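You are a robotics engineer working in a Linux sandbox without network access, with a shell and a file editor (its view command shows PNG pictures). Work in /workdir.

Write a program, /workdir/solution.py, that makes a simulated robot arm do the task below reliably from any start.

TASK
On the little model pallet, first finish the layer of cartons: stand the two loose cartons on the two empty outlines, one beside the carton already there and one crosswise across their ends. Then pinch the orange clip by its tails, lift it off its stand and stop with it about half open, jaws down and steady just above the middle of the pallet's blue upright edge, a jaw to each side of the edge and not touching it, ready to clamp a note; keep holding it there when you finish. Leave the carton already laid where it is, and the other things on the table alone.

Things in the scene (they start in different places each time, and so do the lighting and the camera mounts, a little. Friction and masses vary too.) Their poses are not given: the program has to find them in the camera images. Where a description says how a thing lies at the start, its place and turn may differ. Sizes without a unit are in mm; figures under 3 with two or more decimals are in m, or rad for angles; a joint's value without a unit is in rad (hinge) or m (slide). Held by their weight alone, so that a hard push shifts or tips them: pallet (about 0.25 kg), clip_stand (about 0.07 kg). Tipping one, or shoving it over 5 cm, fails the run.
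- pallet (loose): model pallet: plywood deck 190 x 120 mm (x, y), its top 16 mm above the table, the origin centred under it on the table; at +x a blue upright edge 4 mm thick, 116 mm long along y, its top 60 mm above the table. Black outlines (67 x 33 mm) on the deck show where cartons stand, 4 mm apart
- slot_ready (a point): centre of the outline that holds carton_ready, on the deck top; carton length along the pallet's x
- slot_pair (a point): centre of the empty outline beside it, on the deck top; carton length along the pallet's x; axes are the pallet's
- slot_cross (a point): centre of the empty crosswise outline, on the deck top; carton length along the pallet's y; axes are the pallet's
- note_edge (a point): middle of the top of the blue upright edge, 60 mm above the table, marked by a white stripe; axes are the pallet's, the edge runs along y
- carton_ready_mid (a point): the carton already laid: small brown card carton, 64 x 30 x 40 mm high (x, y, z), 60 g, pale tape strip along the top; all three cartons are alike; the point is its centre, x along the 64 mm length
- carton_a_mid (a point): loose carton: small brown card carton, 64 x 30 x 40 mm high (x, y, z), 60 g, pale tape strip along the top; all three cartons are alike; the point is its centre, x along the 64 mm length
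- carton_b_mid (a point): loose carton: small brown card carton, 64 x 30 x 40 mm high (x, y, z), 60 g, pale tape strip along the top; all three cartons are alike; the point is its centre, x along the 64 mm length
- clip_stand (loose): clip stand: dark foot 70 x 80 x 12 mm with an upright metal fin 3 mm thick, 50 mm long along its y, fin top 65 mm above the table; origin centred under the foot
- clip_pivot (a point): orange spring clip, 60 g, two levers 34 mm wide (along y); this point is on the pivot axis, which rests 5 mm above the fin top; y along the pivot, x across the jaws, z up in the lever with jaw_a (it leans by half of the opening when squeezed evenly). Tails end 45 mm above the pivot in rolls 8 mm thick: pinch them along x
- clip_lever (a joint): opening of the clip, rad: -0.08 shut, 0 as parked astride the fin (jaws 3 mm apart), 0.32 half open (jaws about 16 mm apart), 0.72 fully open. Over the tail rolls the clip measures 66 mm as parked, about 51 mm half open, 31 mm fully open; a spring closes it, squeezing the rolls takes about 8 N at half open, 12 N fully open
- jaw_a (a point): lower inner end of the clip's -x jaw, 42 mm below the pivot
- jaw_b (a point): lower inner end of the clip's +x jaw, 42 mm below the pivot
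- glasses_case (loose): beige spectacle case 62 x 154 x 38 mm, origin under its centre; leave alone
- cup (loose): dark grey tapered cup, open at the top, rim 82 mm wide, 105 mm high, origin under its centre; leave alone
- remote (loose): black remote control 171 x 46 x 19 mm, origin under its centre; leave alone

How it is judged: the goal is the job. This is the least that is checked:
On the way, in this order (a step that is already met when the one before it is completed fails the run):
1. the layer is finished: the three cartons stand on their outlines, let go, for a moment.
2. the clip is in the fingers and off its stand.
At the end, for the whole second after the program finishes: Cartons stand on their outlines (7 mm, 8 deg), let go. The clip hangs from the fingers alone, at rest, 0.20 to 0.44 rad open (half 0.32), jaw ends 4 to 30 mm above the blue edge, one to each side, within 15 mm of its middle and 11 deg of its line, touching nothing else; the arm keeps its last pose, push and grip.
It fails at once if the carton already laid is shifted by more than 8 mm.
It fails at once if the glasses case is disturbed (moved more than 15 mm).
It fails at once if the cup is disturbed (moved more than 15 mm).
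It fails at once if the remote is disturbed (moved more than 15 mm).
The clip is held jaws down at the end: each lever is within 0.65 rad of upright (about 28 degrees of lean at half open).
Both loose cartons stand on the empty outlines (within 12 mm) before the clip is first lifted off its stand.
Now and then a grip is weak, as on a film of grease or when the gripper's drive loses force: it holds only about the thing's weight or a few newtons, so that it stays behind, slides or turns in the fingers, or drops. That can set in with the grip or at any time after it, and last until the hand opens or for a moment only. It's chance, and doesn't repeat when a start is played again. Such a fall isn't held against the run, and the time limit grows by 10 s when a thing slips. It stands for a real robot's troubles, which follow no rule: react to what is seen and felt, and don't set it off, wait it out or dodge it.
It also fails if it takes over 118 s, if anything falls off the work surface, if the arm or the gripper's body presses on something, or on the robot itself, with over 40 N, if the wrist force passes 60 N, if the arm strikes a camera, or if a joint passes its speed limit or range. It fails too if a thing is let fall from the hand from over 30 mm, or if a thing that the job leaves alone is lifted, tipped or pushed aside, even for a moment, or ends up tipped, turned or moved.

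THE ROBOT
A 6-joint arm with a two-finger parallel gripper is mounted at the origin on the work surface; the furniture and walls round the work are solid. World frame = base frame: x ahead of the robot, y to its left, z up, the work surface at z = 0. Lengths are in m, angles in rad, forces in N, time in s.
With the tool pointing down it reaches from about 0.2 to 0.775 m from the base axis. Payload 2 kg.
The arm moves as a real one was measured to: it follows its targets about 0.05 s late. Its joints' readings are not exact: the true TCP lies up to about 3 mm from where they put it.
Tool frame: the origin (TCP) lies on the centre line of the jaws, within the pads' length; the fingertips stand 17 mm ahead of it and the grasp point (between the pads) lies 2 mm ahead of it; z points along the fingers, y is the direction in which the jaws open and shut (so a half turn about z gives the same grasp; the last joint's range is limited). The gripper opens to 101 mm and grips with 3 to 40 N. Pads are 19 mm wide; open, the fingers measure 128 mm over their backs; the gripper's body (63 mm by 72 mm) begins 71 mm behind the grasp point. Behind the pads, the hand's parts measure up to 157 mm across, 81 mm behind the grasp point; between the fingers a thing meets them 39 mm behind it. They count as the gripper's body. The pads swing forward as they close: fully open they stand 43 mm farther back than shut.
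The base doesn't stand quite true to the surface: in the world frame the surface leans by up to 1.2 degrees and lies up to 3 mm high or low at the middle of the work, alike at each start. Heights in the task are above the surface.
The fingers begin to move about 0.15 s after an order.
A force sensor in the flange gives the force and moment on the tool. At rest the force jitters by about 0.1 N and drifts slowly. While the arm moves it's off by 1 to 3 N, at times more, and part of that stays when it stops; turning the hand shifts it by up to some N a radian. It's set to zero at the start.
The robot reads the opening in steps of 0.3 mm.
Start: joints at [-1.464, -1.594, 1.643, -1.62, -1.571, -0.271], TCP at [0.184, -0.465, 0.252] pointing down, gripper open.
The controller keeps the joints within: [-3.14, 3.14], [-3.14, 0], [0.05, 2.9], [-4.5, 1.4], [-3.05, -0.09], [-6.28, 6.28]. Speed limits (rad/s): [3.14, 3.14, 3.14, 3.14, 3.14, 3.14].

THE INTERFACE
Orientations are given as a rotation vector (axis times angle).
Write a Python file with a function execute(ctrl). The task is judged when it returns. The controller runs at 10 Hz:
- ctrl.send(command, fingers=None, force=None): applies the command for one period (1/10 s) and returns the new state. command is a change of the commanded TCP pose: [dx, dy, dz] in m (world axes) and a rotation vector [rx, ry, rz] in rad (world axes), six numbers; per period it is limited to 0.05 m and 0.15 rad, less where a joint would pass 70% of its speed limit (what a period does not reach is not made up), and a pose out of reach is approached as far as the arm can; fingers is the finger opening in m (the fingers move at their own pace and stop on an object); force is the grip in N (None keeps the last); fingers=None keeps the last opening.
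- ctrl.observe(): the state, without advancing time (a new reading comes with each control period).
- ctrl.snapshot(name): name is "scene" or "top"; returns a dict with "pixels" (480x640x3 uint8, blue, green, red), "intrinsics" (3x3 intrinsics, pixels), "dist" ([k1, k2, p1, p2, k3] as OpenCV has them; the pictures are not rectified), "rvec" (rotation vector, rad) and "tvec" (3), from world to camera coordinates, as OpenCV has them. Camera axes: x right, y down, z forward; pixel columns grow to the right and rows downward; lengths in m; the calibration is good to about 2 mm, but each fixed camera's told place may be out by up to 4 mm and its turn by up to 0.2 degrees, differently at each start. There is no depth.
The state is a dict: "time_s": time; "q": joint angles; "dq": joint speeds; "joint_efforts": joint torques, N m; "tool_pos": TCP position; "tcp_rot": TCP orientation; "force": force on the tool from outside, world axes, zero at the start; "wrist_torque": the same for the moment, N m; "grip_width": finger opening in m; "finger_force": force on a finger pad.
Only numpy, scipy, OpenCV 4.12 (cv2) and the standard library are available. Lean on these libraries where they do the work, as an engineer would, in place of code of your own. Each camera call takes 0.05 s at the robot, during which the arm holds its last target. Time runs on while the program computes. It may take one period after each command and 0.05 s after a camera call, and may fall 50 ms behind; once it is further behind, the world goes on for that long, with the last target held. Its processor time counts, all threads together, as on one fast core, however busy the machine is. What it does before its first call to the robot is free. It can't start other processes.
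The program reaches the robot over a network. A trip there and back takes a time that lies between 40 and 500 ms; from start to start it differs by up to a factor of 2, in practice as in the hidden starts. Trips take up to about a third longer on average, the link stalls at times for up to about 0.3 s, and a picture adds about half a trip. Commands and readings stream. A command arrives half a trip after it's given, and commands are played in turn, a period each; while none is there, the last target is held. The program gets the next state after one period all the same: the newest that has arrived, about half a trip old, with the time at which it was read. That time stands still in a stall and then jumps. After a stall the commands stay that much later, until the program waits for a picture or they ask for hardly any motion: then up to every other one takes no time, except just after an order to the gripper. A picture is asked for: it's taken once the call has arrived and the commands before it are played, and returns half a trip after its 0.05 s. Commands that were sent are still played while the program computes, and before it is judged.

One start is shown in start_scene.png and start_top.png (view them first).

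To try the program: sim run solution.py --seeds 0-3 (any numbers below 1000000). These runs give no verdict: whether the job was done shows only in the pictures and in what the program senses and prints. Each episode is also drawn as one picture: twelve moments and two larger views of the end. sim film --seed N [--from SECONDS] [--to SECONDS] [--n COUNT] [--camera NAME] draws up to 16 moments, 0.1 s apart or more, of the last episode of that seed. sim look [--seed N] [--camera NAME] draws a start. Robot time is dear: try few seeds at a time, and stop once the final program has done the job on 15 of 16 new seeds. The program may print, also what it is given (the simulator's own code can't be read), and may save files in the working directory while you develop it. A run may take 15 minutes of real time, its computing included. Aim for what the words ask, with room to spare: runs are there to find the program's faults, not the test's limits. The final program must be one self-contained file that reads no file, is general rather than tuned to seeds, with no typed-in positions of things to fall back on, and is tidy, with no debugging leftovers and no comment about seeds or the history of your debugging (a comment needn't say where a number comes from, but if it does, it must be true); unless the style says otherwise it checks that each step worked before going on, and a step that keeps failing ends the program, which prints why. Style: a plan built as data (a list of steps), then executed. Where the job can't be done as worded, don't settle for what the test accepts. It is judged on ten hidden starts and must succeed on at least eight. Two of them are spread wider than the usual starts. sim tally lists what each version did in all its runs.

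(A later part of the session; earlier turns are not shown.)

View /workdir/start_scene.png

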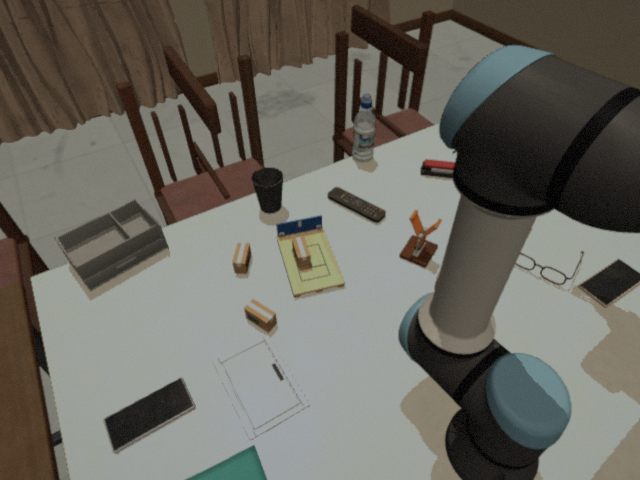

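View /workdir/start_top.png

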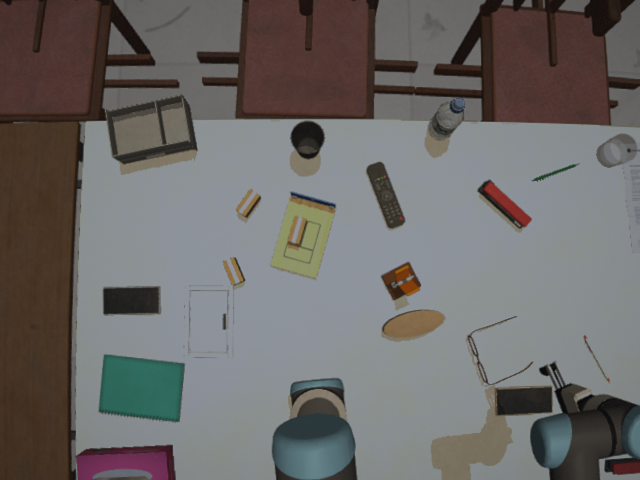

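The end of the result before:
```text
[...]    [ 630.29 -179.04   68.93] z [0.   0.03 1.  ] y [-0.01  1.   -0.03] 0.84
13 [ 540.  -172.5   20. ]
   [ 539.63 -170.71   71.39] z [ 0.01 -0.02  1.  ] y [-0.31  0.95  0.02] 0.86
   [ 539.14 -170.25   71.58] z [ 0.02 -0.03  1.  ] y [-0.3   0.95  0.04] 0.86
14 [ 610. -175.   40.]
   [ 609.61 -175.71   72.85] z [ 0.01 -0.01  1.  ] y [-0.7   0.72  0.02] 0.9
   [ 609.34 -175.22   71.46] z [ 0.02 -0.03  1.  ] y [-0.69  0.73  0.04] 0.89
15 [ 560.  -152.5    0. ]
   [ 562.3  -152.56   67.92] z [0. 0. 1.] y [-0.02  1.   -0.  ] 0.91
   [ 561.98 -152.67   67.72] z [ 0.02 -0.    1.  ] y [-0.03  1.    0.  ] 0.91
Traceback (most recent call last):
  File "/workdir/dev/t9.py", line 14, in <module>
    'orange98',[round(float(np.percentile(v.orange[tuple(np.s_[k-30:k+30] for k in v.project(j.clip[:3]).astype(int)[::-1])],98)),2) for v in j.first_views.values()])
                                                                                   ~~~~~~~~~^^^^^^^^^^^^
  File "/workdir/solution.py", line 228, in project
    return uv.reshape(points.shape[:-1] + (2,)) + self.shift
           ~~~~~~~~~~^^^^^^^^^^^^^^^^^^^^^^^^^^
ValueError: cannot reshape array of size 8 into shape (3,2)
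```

```bash
cd /workdir && cat dev/t9.py; awk 'length>120' solution.py; wc -l solution.py; cat solution.py
```

```text
from common import *
class S(C):
    def __init__(s,g): s.g=g; s.st=g['state']
    def send(s,*a,**k): return s.st
    def snapshot(s,n): return s.g[n][0]
G=[pickle.load(open(f'data/g{s}.pkl','rb')) for s in range(16)]
import copy
g=copy.deepcopy(G[4]);g['top'][0]['pixels']=cv2.imread('start_top.png');g['scene'][0]['pixels']=cv2.imread('start_scene.png');G.append(g)
for i,g in enumerate(G):
    j=Job(S(g));t=time.time();j.locate();t=time.time()-t;top=j.first_views['top']
    m=search(top.plan_view(top.orange,.095),CLIP_LOOK,4,faint=.25)
    oth=[s for p,s in m if np.linalg.norm(p[:2]-j.stand[:2])>.07]
    print(i,round(t,1),'clip',round(m[0][1],2),np.round(oth[:1],2),j.stand,'spot',j.spots[0][:2],j.pallet[:2],[j.find_grip(c).span for c in j.cartons if c.base==0],
      'orange98',[round(float(np.percentile(v.orange[tuple(np.s_[k-30:k+30] for k in v.project(j.clip[:3]).astype(int)[::-1])],98)),2) for v in j.first_views.values()])
1150 solution.py
"""Finish the layer of cartons on the pallet, then hold the clip half open over the pallet's edge.

Things are found by template matching in the top view and then measured by drawing box models of
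them into the pictures.  The cameras are first aligned with the arm by looking at its fingers.
The job itself is the list PLAN at the end of the file.

All poses are in table axes (z = 0 on the work surface), in m and rad.  A planar pose is (x, y, yaw).
"""
from collections import Counter, namedtuple

import cv2
import numpy as np
from scipy.ndimage import uniform_filter1d
from scipy.optimize import least_squares
from scipy.spatial.transform import Rotation

cv2.setNumThreads(1)

MM, DEG = 0.001, np.pi / 180


class StepFailed(Exception):
    """A step did not have the effect it should have."""


def require(condition, reason):
    if not condition:
        raise StepFailed(reason)


# ---------------------------------------------------------------- geometry

def frame(x=0.0, y=0.0, z=0.0, yaw=0.0, pitch=0.0, roll=0.0):
    T = np.eye(4)
    T[:3, :3] = Rotation.from_euler("ZYX", [yaw, pitch, roll]).as_matrix()
    T[:3, 3] = x, y, z
    return T


def apply(T, points):
    return np.asarray(points) @ T[:3, :3].T + T[:3, 3]


def flat(pose, z=0.0):
    """Frame of a planar pose at height z."""
    return frame(pose[0], pose[1], z, pose[2])


def compose(pose, local):
    """The planar pose `local`, given in the axes of `pose`, in table axes."""
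    return np.r_[apply(flat(pose), [local[0], local[1], 0])[:2], pose[2] + local[2]]


def relative(pose, other):
    """The planar pose `other` in the axes of `pose`; a half turn counts as no turn."""
    xy = apply(np.linalg.inv(flat(pose)), [other[0], other[1], 0])[:2]
    return np.r_[xy, (other[2] - pose[2] + np.pi / 2) % np.pi - np.pi / 2]


def overlap(a, b):
    """Whether two rectangles, each (planar pose, size), overlap."""
    rects = [(tuple(pose[:2] / MM), (size[0] / MM, size[1] / MM), pose[2] / DEG) for pose, size in (a, b)]
    return cv2.rotatedRectangleIntersection(*rects)[0] != cv2.INTERSECT_NONE


# The work surface in the base frame, measured by touching it with the fingertips.
SURFACE = frame(z=-0.0077, pitch=-0.0127, roll=-0.0132)

CARTON = np.array([0.064, 0.030, 0.040])
TAPE_WIDTH = 0.011
DECK = np.array([0.190, 0.120, 0.016])
EDGE = np.array([0.004, 0.116, 0.044])
EDGE_TOP = 0.060
# The pallet's layout in its own axes, measured in pictures of it.
EDGE_X, ROW_X, CROSS_X, ROW_PITCH = 0.091, 0.004, -0.047, 0.034

FIN_TOP = 0.065
PARKED_PIVOT = 0.070
CLIP_WIDTH = 0.034
JAW_LENGTH = 0.042
ROLL = np.array([0.029, 0.045])  # centre of a tail roll from the pivot, as parked: outward, up
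ROLL_THICKNESS = 0.008
SHUT, HALF_OPEN = -0.08, 0.32

PAD = np.array([0.0125, 0.019, 0.030])


def over_deck(pallet, pose):
    return np.all(abs(relative(pallet, pose)[:2]) < DECK[:2] / 2 + 0.005)


def tip_reach(width):
    """How far the fingertips stand ahead of the TCP; the pads swing as if on 55 mm links."""
    def ahead(w):
        return np.sqrt(0.055 ** 2 - (w / 2 + 0.0032) ** 2)
    return 0.017 - ahead(0.0) + ahead(width)


def roll_centre(opening):
    c, s = np.cos(opening / 2), np.sin(opening / 2)
    return np.array([[c, -s], [s, c]]) @ ROLL


def clip_span(opening):
    """Size of the clip over its tail rolls."""
    return 2 * roll_centre(opening)[0] + ROLL_THICKNESS


def clip_opening(span):
    return 2 * (np.arctan2(*ROLL) - np.arcsin((span - ROLL_THICKNESS) / 2 / np.hypot(*ROLL)))


def tcp_over_pivot(span):
    """Height of the TCP above the pivot of a clip whose rolls are in the middle of the pads."""
    return roll_centre(clip_opening(span))[1] - PAD[2] / 2 + tip_reach(span)


def held_clip(hand, width, seat):
    """Frame and opening of a clip that sits in the fingers (y, z, lean, swing) off its ideal seat."""
    y, z, lean, swing = seat
    opening = clip_opening((width - ROLL_THICKNESS) / np.cos(lean) + ROLL_THICKNESS)
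    rolls = hand @ frame(0, y, z + PAD[2] / 2 - tip_reach(width), roll=swing) @ frame(pitch=lean)
    return rolls @ frame(z=-roll_centre(opening)[1]), opening


def between_jaws(hand, width, seat):
    """The point midway between the jaw ends of a held clip."""
    T, opening = held_clip(hand, width, seat)
    return apply(T, [0, 0, -JAW_LENGTH * np.cos(opening / 2)])


# ---------------------------------------------------------------- models
# A model is a list of convex parts, farthest first; a part is an array of four-cornered faces.

CORNERS = np.array([[x, y, z] for x in (-.5, .5) for y in (-.5, .5) for z in (-.5, .5)])
FACES = np.array([[4, 6, 7, 5], [0, 1, 3, 2], [2, 3, 7, 6], [0, 4, 5, 1], [1, 5, 7, 3], [0, 2, 6, 4]])
ENDS_AND_TOP, TOP = [0, 1, 4], [4]


def box(T, size, centre=(0, 0, 0)):
    return apply(T, CORNERS * size + centre)[FACES]


def carton_model(pose, base):
    T = flat(pose, base + CARTON[2] / 2)
    tape = box(T, (CARTON[0], TAPE_WIDTH, 0.008), (0, 0, CARTON[2] / 2 - 0.004))
    return [box(T, CARTON), tape[ENDS_AND_TOP]]


def pallet_model(pose, cartons, eye):
    T = flat(pose)
    front, back, line = ROW_X + 0.0335, CROSS_X - 0.0165, 0.0012
    lines = [box(T, (line, 0.067, 0), (x, 0, DECK[2]))[TOP] for x in (front, ROW_X - 0.034, back)]
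    lines += [box(T, (front - back, line, 0), ((front + back) / 2, y, DECK[2]))[TOP] for y in (-0.0335, 0.0335)]
    parts = [box(T, DECK, (0, 0, DECK[2] / 2)), np.concatenate(lines),
             box(T, EDGE, (EDGE_X, 0, EDGE_TOP - EDGE[2] / 2))]
    for carton in sorted(cartons, key=lambda c: -np.linalg.norm(c[:2] - eye[:2])):
        parts += carton_model(carton, DECK[2])
    return parts


def clip_model(T, opening, eye):
    """The far lever, the hinge and the near lever; a lever is a dark tip, a jaw, a tail and a roll."""
    def lever(side):
        L = T @ frame(pitch=-side * opening / 2)
        root, jaw, tail = np.array([[0.005, 0, 0], [0.0042, 0, -0.037], [0.0305, 0, ROLL[1]]]) * (side, 1, 1)
        plates = [box(L @ frame(*(root + end) / 2, pitch=np.arctan((end - root)[0] / end[2])),
                      (0.003, CLIP_WIDTH, np.linalg.norm(end - root))) for end in (jaw, tail)]
        tip = box(L, (0.003, CLIP_WIDTH, 0.006), (side * 0.003, 0, 0.003 - JAW_LENGTH))
        return [tip, *plates, box(L, (0.007, CLIP_WIDTH, 0.007), (side * ROLL[0], 0, ROLL[1]))]
    near = np.copysign(1, (eye - T[:3, 3]) @ T[:3, 0])
    return lever(-near) + [box(T, (0.008, CLIP_WIDTH, 0.008))] + lever(near)


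ORANGE_PARTS = [1, 2, 3, 6, 7, 8]


def stand_model(T):
    return [box(T, (0.070, 0.080, 0.012), (0, 0, 0.006)), box(T, (0.012, 0.052, 0.004), (0, 0, 0.014)),
            box(T, (0.003, 0.050, 0.053), (0, 0, FIN_TOP - 0.0265))]


def pad_models(hand, width, eye):
    """The far and the near finger pad, which look a millimetre smaller at the rim than they are."""
    near = np.copysign(1, (eye - hand[:3, 3]) @ hand[:3, 0])
    return [box(hand, PAD - (0, 2 * MM, 2 * MM), (side * (width + PAD[0]) / 2, 0, PAD[2] / 2 - tip_reach(width)))
            for side in (-near, near)]


def hand_hull(hand, width):
    """Boxes round the hand behind its pads; their pixels are left out of a fit."""
    tips = -tip_reach(width)
    links = [box(hand, (0.034, 0.024, 0.050), (side * (width / 2 + 0.017), 0, tips + 0.049)) for side in (-1, 1)]
    return links + [box(hand, (width + 0.02, 0.024, 0.04), (0, 0, tips + 0.052)),
                    box(hand, (0.076, 0.050, 0.150), (0, 0, 0.125))]


# ---------------------------------------------------------------- vision

CELL = 0.0025
GRID_X = 0.20 + CELL * np.arange(251)
GRID_Y = -0.52 + CELL * np.arange(431)
PLANAR = [MM, MM, DEG]


class View:
    """One picture, balanced so that the table is white; shift is the camera's correction in pixels."""

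    def __init__(self, shot, shift):
        self.intrinsics, self.distortion, self.shift = shot["intrinsics"], shot["dist"], shift
        from_base = np.eye(4)
        from_base[:3] = np.c_[cv2.Rodrigues(shot["rvec"])[0], shot["tvec"]]
        self.extrinsics = from_base @ SURFACE
        self.eye = np.linalg.inv(self.extrinsics)[:3, 3]
        pixels = shot["pixels"].astype(np.float32)
        white = np.percentile(pixels[140:400:4, 120:440:4], 65, axis=(0, 1))
        self.image = pixels / white.astype(np.float32)
        blue, green, red = cv2.split(self.image)
        self.light = (blue + green + red) / 3
        self.warmth = (red - blue) / (self.light + 0.1)
        neither_red_nor_yellow = np.minimum(3.3 * (green - blue), 1.7 * (red - green))
        self.orange = np.minimum(red - blue, neither_red_nor_yellow).clip(0) / (self.light + 0.25)

    def project(self, points):
        points = np.asarray(points, float)
        local = apply(self.extrinsics, points.reshape(-1, 3))
        uv = cv2.projectPoints(local, np.zeros(3), np.zeros(3), self.intrinsics, self.distortion)[0]
        return uv.reshape(points.shape[:-1] + (2,)) + self.shift

    def pixels_per_metre(self, pose):
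        """Derivative of the projection with respect to x and y, on the table at a planar pose."""
        point = np.r_[pose[:2], 0]
        return (self.project(point + MM * np.eye(3)[:2]) - self.project(point)).T / MM

    def sample(self, channel, points):
        return cv2.remap(channel, self.project(points).astype(np.float32), None, cv2.INTER_LINEAR)

    def plan_view(self, channel, z):
        """The channel resampled on the table grid, true to scale at height z."""
        nodes = np.stack(np.meshgrid(GRID_X[::10], GRID_Y[::10], [z], indexing="ij"), -1)[:, :, 0]
        rows, cols = np.indices((len(GRID_X), len(GRID_Y)), np.float32) / 10
        uv = cv2.remap(self.project(nodes).astype(np.float32), cols, rows, cv2.INTER_LINEAR,
                       borderMode=cv2.BORDER_REPLICATE)
        return cv2.remap(channel, uv, None, cv2.INTER_LINEAR)

    def silhouette(self, parts):
        mask = np.zeros(self.light.shape, np.uint8)
        for part in parts:
            hull = cv2.convexHull(np.round(self.project(part).reshape(-1, 2) * 16).astype(np.int32))
            cv2.fillConvexPoly(mask, hull, 1, shift=4)
        return mask

    def facing(self, parts):
        """For each part, which of its faces are turned to the camera."""
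        normals = [np.cross(p[:, 1] - p[:, 0], p[:, 2] - p[:, 1]) for p in parts]
        return [np.sum(n * (self.eye - p[:, 0]), axis=1) > 0 for n, p in zip(normals, parts)]

    def coverage(self, parts, facing, pixels):
        """Share of each pixel (column, row, 1) taken by each face, and the share left to the background."""
        uv = self.project(np.concatenate([p[f] for p, f in zip(parts, facing)]))
        edges = np.roll(uv, -1, axis=1) - uv
        normals = edges[..., ::-1] * (1, -1) / (np.linalg.norm(edges, axis=-1, keepdims=True) + 1e-9)
        lines = np.dstack([normals, -np.sum(normals * uv, axis=-1)]).astype(np.float32)
        inside = np.tanh(lines @ pixels.T / 0.76) / 2
        cover = np.maximum(inside[:, 0] + inside[:, 2], 0) * np.maximum(inside[:, 1] + inside[:, 3], 0)
        free = np.ones(len(pixels), np.float32)
        for faces in np.split(cover, np.cumsum([f.sum() for f in facing])[:-1])[::-1]:
            total = faces.sum(axis=0)
            faces *= free / np.maximum(total, 1)
            free = free * (1 - np.minimum(total, 1))
        return cover, free


class Comparison:
    """Difference between a picture and a model drawn in the flat colours that suit it best."""

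    def __init__(self, view, parts, hidden):
        self.view, self.facing = view, view.facing(parts)
        mask = view.silhouette(parts)
        x, y, w, h = cv2.boundingRect(mask)
        require(w > 0, "a thing lies outside the picture")
        x0, y0 = max(x - 8, 0), max(y - 8, 0)
        window = np.s_[y0:y + h + 8, x0:x + w + 8]
        image, clear = view.image[window], view.silhouette(hidden)[window] == 0
        distance = cv2.distanceTransform(1 - mask[window], cv2.DIST_L2, 3)
        outside = ((distance > 1.2) & clear).astype(np.float32)[..., None]
        spread = cv2.GaussianBlur(np.dstack([image * outside, outside]), (0, 0), 1.0) + 1e-4
        used = (distance < 2.5) & clear
        rows, cols = np.nonzero(used)
        self.pixels = np.c_[cols + x0, rows + y0, np.ones(len(rows))].astype(np.float32)
        self.seen, self.background = image[used], (spread[..., :3] / spread[..., 3:])[used]
        self.weights = np.ones(len(rows), np.float32)
        for _ in range(2):  # shadows and labels count for less
            self.weights = 1 / (1 + np.sum(self.errors(parts) ** 2, axis=1) / 0.2 ** 2)

    def errors(self, parts):
        cover, free = self.view.coverage(parts, self.facing, self.pixels)
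        target, weighted = self.seen - free[:, None] * self.background, cover * self.weights
        ridge, grey = 0.05, 0.5
        colours = np.linalg.solve(weighted @ cover.T + ridge * np.eye(len(cover)), weighted @ target + ridge * grey)
        return target - cover.T @ colours

    def residuals(self, parts):
        return (self.errors(parts) * np.sqrt(self.weights)[:, None]).ravel()


def minimise(residuals, size):
    """A few least-squares steps from zero, for unknowns counted in millimetres and degrees."""
    origin = np.full(size, 10.0)  # least_squares sizes its steps by the distance from zero
    result = least_squares(lambda v: residuals(v - origin), origin, diff_step=0.01, max_nfev=5, xtol=2e-3, ftol=1e-3)
    return result.x - origin


def fit(scenes, guess, units, stiffness=0.0, rounds=4):
    """Parameters at which, for each (view, model, hidden parts), the model looks like the picture.

    stiffness pulls each parameter towards zero.
    """
    params, units = np.array(guess, float), np.array(units)
    for _ in range(rounds):
        pairs = [(Comparison(view, model(params), hidden), model) for view, model, hidden in scenes]

        def residuals(v):
            p = params + v * units
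            return np.concatenate([c.residuals(model(p)) for c, model in pairs] + [0.05 * v, stiffness * p / units])
        params = params + minimise(residuals, len(params)) * units
< truncated lines 342-877 >
...t")

    def pick_carton(self, slot):
        if self.standing_on(slot, strict=True):
            return
        arm = self.arm
        placed = [self.standing_on(name, strict=False) for name in SLOT_ORDER[:SLOT_ORDER.index(slot)]]
        require(all(placed), "a carton that was laid has left its outline")
        lane = compose(self.pallet, [LANE_X, 0, 0])[:2]
        carton = min((c for c in self.cartons if not any(c is other for other in placed)),
                     key=lambda c: (c.base == 0, np.linalg.norm(c.pose[:2] - lane)))
        grip = self.find_grip(carton)
        require(within_reach(frame(*grip.pose)), "a carton is out of reach")
        self.surveyed = False
        arm.tare()
        arm.move((raised(grip.pose, HOVER - grip.pose[2]), 0.3), (raised(grip.pose, 0.035), 0.15), (grip.pose, 0.07),
                 fingers=grip.span + 0.016, watch=arm.no_bump)
        arm.settle(arm.no_bump)
        self.grip = grip
        arm.grip(grip.span, CARTON_FORCE)
        self.carton_held_firmly()
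        arm.move((arm.at_height(CARTON_CARRY + grip.height), 0.12), watch=self.carton_held_firmly)

    def place_carton(self, slot):
        """Carry the carton round the laid ones, lower it clear of them, then bring it up to them.

        A carton held by its sides is only set down in the lane, to be picked up again by its ends.
        """
        if self.grip is None:
            return
        arm, (x, y, turn) = self.arm, self.slots[slot]
        outward = np.array([0, np.sign(y)] if slot == "pair" else [-1, 0])
        aside, final = (x, y) + outward * STAND_OFF, (x, y) + outward * 0.5 * MM
        if self.grip.span != CARTON[0]:
            aside, final, turn = (LANE_X, 0), (LANE_X, 0), 0
        start = relative(self.pallet, arm.target[[0, 1, 3]])
        route = [aside]
        if np.linalg.norm(start[:2] - aside) > 0.03:
            route.insert(0, (LANE_X, aside[1]))
        if abs(start[1]) > LANE_MOUTH and start[0] > LANE_X:
            route.insert(0, (LANE_X, np.copysign(LANE_MOUTH, start[1])))
        yaw, high, low = arm.nearest_yaw(self.pallet[2] + turn), arm.target[2], DECK[2] + self.grip.height
        arm.move(*[(self.on_pallet(*point, high, yaw), 0.2) for point in route], watch=self.carton_held)
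        arm.settle(self.carton_held)
        arm.tare()
        arm.move((arm.at_height(low + 0.015), 0.08), (arm.at_height(low + 2 * MM), 0.03), watch=self.carton_held)
        arm.settle(self.carton_held)
        require(arm.push[2] < 5, "the carton has shifted in the fingers")
        arm.move((self.on_pallet(*final, low + 2 * MM, yaw), 0.03), (self.on_pallet(*final, low + 0.7 * MM, yaw), 0.01),
                 watch=self.carton_held)
        arm.open(self.grip.span + 0.012)
        self.grip, self.released_at = None, arm.target[[0, 1, 3]]

    def check_layer(self, slot):
        """The carton just laid, and those laid before it, stand on their outlines."""
        self.survey()
        laid = SLOT_ORDER[:SLOT_ORDER.index(slot) + 1]
        for name in laid:
            require(self.standing_on(name, strict=name == slot), f"no carton stands squarely on the {name} outline")
        errors = {name: self.slot_error(name, self.standing_on(name, strict=False)) / PLANAR for name in laid}
        self.say("off the outlines (mm, mm, deg): " + ", ".join(f"{n} {e.round(1)}" for n, e in errors.items()))

    def recover_carton(self):
        """Let go, first putting a carton that still hangs in the fingers back; then look where everything is."""
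        arm, grip = self.arm, self.grip
        if grip:
            arm.settle()
            if arm.holds(grip.span) and arm.push[2] < 4:
                if np.linalg.norm(arm.target[:2] - grip.pose[:2]) > MM:
                    high = CARTON_CARRY + grip.height
                    arm.move((arm.at_height(high), 0.1))
                    arm.move((raised(grip.pose, high - grip.pose[2]), 0.2))
                    arm.settle()
                if arm.holds(grip.span):
                    arm.move((raised(grip.pose, MM), 0.05))
            arm.open(grip.span + 0.012)
            self.grip = None
        self.survey()

    # ---- clip

    def measure_parked_clip(self):
        top = self.top

        def layers(p):  # p is the stand's displacement and the clip's place along the fin
            T = flat(self.stand + p[:3])
            return stand_model(T), clip_model(T @ frame(0, p[3], PARKED_PIVOT), 0, top.eye), []
        sighting = ClipSighting(top, layers, 4)
        p = fit([(top, sighting.model, ())], np.zeros(4), PLANAR + [MM])
        require(sighting.share_seen(p) > 0.5, "the clip is not seen on its stand")
        self.clip = flat(self.stand + p[:3]) @ frame(0, p[3], PARKED_PIVOT)

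    def clip_forces_fingers(self):
        return self.arm.width > HALF_SPAN + 4 * MM and self.arm.state["finger_force"] > TOUCH_FORCE

    def clip_held(self):
        require(not self.clip_forces_fingers(), "the fingers are too weak to keep the clip open")
        require(self.arm.state["finger_force"] > 1, "the clip slipped out of the fingers")
        self.arm.no_bump()

    def squeeze_clip(self, span):
        """Close on the tails slowly, drawing back as the rolls rise and the pads swing forward."""
        arm = self.arm
        self.pinched_at = arm.target
        for width in np.r_[span + 4 * MM, np.linspace(span + 4 * MM, HALF_SPAN, 13)]:
            rise = 1.15 * (tcp_over_pivot(min(width, span)) - tcp_over_pivot(span))  # enough to unload the jaws
            arm.step(drawn_back(self.pinched_at, rise), fingers=width, force=FIRM_FORCE)
        arm.set_fingers(HALF_SPAN)
        self.clip_held()

    def pinch_clip(self):
        if self.pinched_at is not None:
            return
        arm = self.arm
        grasp = arm.pose_for(self.clip @ frame(z=tcp_over_pivot(self.tails_span)))
        arm.tare()
        arm.move((drawn_back(grasp, 0.07), 0.3), (drawn_back(grasp, 0.03), 0.12), (grasp, 0.06),
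                 fingers=self.tails_span + 0.018, watch=arm.no_bump)
        arm.settle(arm.no_bump)
        self.squeeze_clip(self.tails_span)

    def lift_clip(self):
        height = CLIP_CARRY + JAW_LENGTH + tcp_over_pivot(HALF_SPAN)
        self.arm.move((self.arm.at_height(height), 0.1), watch=self.clip_held)

    def sight_held_clip(self):
        view = self.look("scene")
        self.clip_held()
        hand, width = frame(*self.arm.target), self.arm.width

        def layers(p):  # p is the seat and the camera's error along the pinching axis
            seen = hand @ frame(x=p[4])
            far, near = pad_models(seen, width, view.eye)
            return [far], clip_model(*held_clip(seen, width, p[:4]), view.eye), [near]
        return ClipSighting(view, layers, 5, hand_hull(hand, width), backdrop=self.first_views["scene"])

    def inspect_clip(self):
        """Turn the clip's profile to the scene camera, which shows how it leans.

        If the clip will be hidden at the edge, it is shown from the front here as well.
        """
        arm, edge = self.arm, self.edge()
        spot = np.array([edge[0], max(edge[1], IN_SIGHT_Y)])
        ray = spot - self.first_views["scene"].eye[:2]
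        profile = np.arctan2(ray[1], ray[0]) + np.pi / 2 - 0.3
        self.sightings = []
        for yaw in [profile] if edge[1] >= IN_SIGHT_Y else [profile, edge[2]]:
            arm.move((upright(spot, arm.target[2], arm.nearest_yaw(yaw)), 0.2), watch=self.clip_held)
            self.sightings.append(self.sight_held_clip())

    def present_clip(self):
        """Bring the jaws astride the edge, allowing for how the clip hangs, until they are seen to be there."""
        arm, edge = self.arm, self.edge()
        goal, in_sight = flat(edge, EDGE_TOP + JAW_GAP), edge[1] >= IN_SIGHT_Y
        seat = fit_seat(self.sightings)
        if in_sight:
            seat[1] = min(seat[1], 0)  # the profile alone shows height poorly: err away from the edge
        for _ in range(3):
            tilt = np.where(abs(seat[2:]) > 8 * DEG, -seat[2:], 0)
            pose = np.r_[0, 0, 0, arm.nearest_yaw(edge[2]), tilt]
            pose[:3] = goal[:3, 3] - between_jaws(frame(*pose), arm.width, seat)
            arm.move((raised(pose, max(arm.target[2] - pose[2], 0)), 0.1), (pose, 0.08), watch=self.clip_held)
            if in_sight:
                seat = fit_seat(self.sightings + [self.sight_held_clip()])
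            arm.settle(self.clip_held)
            error = apply(np.linalg.inv(goal), between_jaws(frame(*pose), arm.width, seat))
            opening = held_clip(frame(*pose), arm.width, seat)[1]
            where = f"seen {np.round(error / MM, 1)} mm off their goal" if in_sight else "placed as seen beforehand"
            self.say(f"the jaws are {where}, {opening:.2f} rad open")
            if np.all(abs(error) < (2.5 * MM, 6 * MM, 5 * MM)):
                return
        raise StepFailed("the jaws are not astride the edge")

    def recover_clip(self):
        """Keep a clip that is still well held; else let go of it where it can stand, to pinch it anew."""
        arm, taken = self.arm, self.pinched_at
        tcp = arm.measured(arm.target[3])
        arm.settle()
        if taken is not None and self.clip_forces_fingers():
            jaws = tcp[2] - tcp_over_pivot(PARKED_SPAN) - JAW_LENGTH
            if jaws > FIN_TOP or np.linalg.norm(tcp[:2] - taken[:2]) > 0.03:
                self.pinch_on_deck()
                return
            arm.move((taken, 0.05), fingers=self.tails_span)
            arm.settle()
        elif taken is not None and arm.state["finger_force"] > 1:
            return
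        self.pinched_at = None
        arm.open(SHUT_SPAN + 0.015)
        self.survey_clip(self.clip)

    def pinch_on_deck(self):
        """Stand the clip on its jaws, caged between the opened fingers, and squeeze it again."""
        arm = self.arm
        rest = self.on_pallet(CLIP_REST_X, 0, DECK[2] + JAW_LENGTH + tcp_over_pivot(SHUT_SPAN),
                              arm.nearest_yaw(self.pallet[2]))
        high = raised(rest, CLIP_CARRY - DECK[2])

        def held():
            require(arm.state["finger_force"] > TOUCH_FORCE, "the clip slipped out of the fingers")
        arm.move((arm.at_height(high[2]), 0.1), fingers=PARKED_SPAN, watch=held)
        arm.move((high, 0.2), watch=held)
        arm.settle(held)
        arm.move((raised(rest, 0.02), 0.1), (rest, 0.03))
        arm.settle()
        arm.open(SHUT_SPAN + 0.008)
        self.squeeze_clip(SHUT_SPAN)

    def survey_clip(self, expected):
        """Find the clip with both cameras; if the arm hides it from one, look again from another place."""
        arm = self.arm
        for place in (CLEAR_OF_SCENE, CLEAR_OF_TOP):
            above = arm.at_height(max(arm.target[2], 0.21))
            arm.move((above, 0.15), (upright(place, place[2], above[3]), 0.3))
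            top, scene = self.look("top"), self.look("scene")
            clip, share = find_clip(top, scene, expected, self.stand)
            if share > 0.6:
                self.clip, self.tails_span = clip, PARKED_SPAN if on_stand(clip, self.stand) else SHUT_SPAN
                self.say(f"the clip is found {np.arccos(min(clip[2, 2], 1)) / DEG:.0f} deg from upright")
                self.measure(top)
                return
        raise StepFailed("the clip has fallen and is not found lying on its back")

    def raise_fallen_clip(self):
        """Take a clip that lies on its back by the edges of its upper tail and lean it, jaws down, on the blue edge."""
        if self.pinched_at is not None or self.clip[2, 2] > np.cos(35 * DEG):
            return
        require(abs(self.clip[2, 1]) < np.sin(25 * DEG), "the clip lies on its side")
        clip = self.clip if self.clip[2, 0] < 0 else self.clip @ frame(yaw=np.pi)  # its -x tail is the upper one
        tail = clip @ frame(pitch=SHUT / 2 - np.arctan2(*ROLL)) @ frame(z=0.030)
        to_tcp = frame(z=tip_reach(CLIP_WIDTH) - PAD[2] / 2, yaw=np.pi / 2)
        hands = [tail @ frame(pitch=-steeper * DEG) @ to_tcp for steeper in (0, 12, 25)]
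        jaws = flat(compose(self.pallet, [CLIP_LEAN_X, 0, 0]), DECK[2] + 2 * MM)
        leaning = jaws @ frame(pitch=6 * DEG) @ frame(z=JAW_LENGTH)
        self.turn_over(clip, next(filter(within_reach, hands), hands[-1]), CLIP_WIDTH, leaning)
        self.survey_clip(leaning)
        require(self.clip[2, 2] > np.cos(35 * DEG), "the clip did not stay upright")
        require(all(self.standing_on(slot, strict=False) for slot in SLOT_ORDER), "the fallen clip has moved a carton")


# ---------------------------------------------------------------- the plan

# After a failure the recovery, if there is one, is run and the plan goes on at `resume`.
# Steps whose work is already done return at once.
Step = namedtuple("Step", "name action args recovery resume")
TRIES = 4

PLAN = [
    Step("locate", Job.locate, (), None, "locate"),
    Step("calibrate", Job.calibrate, (), None, "calibrate"),
    Step("ready pair", Job.raise_tipped_carton, (), Job.recover_carton, "ready pair"),
    Step("pick pair", Job.pick_carton, ("pair",), Job.recover_carton, "ready pair"),
    Step("place pair", Job.place_carton, ("pair",), Job.recover_carton, "ready pair"),
    Step("check pair", Job.check_layer, ("pair",), None, "ready pair"),
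    Step("ready cross", Job.raise_tipped_carton, (), Job.recover_carton, "ready cross"),
    Step("pick cross", Job.pick_carton, ("cross",), Job.recover_carton, "ready cross"),
    Step("place cross", Job.place_carton, ("cross",), Job.recover_carton, "ready cross"),
    Step("check layer", Job.check_layer, ("cross",), None, "ready cross"),
    Step("measure clip", Job.measure_parked_clip, (), Job.recover_clip, "raise fallen clip"),
    Step("raise fallen clip", Job.raise_fallen_clip, (), Job.recover_clip, "raise fallen clip"),
    Step("pinch clip", Job.pinch_clip, (), Job.recover_clip, "raise fallen clip"),
    Step("lift clip", Job.lift_clip, (), Job.recover_clip, "raise fallen clip"),
    Step("inspect clip", Job.inspect_clip, (), Job.recover_clip, "raise fallen clip"),
    Step("present clip", Job.present_clip, (), Job.recover_clip, "raise fallen clip"),
]


def execute(ctrl):
    job, failures = Job(ctrl), Counter()
    names = [step.name for step in PLAN]
    index, failed = 0, False
    while index < len(PLAN):
        step = PLAN[index]
        try:
            if failed:
                if step.recovery:
                    step.recovery(job)
                index, failed = names.index(step.resume), False
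            else:
                step.action(job, *step.args)
                index += 1
        except StepFailed as failure:
            failed = True
            failures[step.name] += 1
            job.say(f"'{step.name}' failed: {failure}")
            if failures[step.name] == TRIES:
                job.say(f"giving up: '{step.name}' has failed {TRIES} times")
                return
    job.say("the job is done")
```

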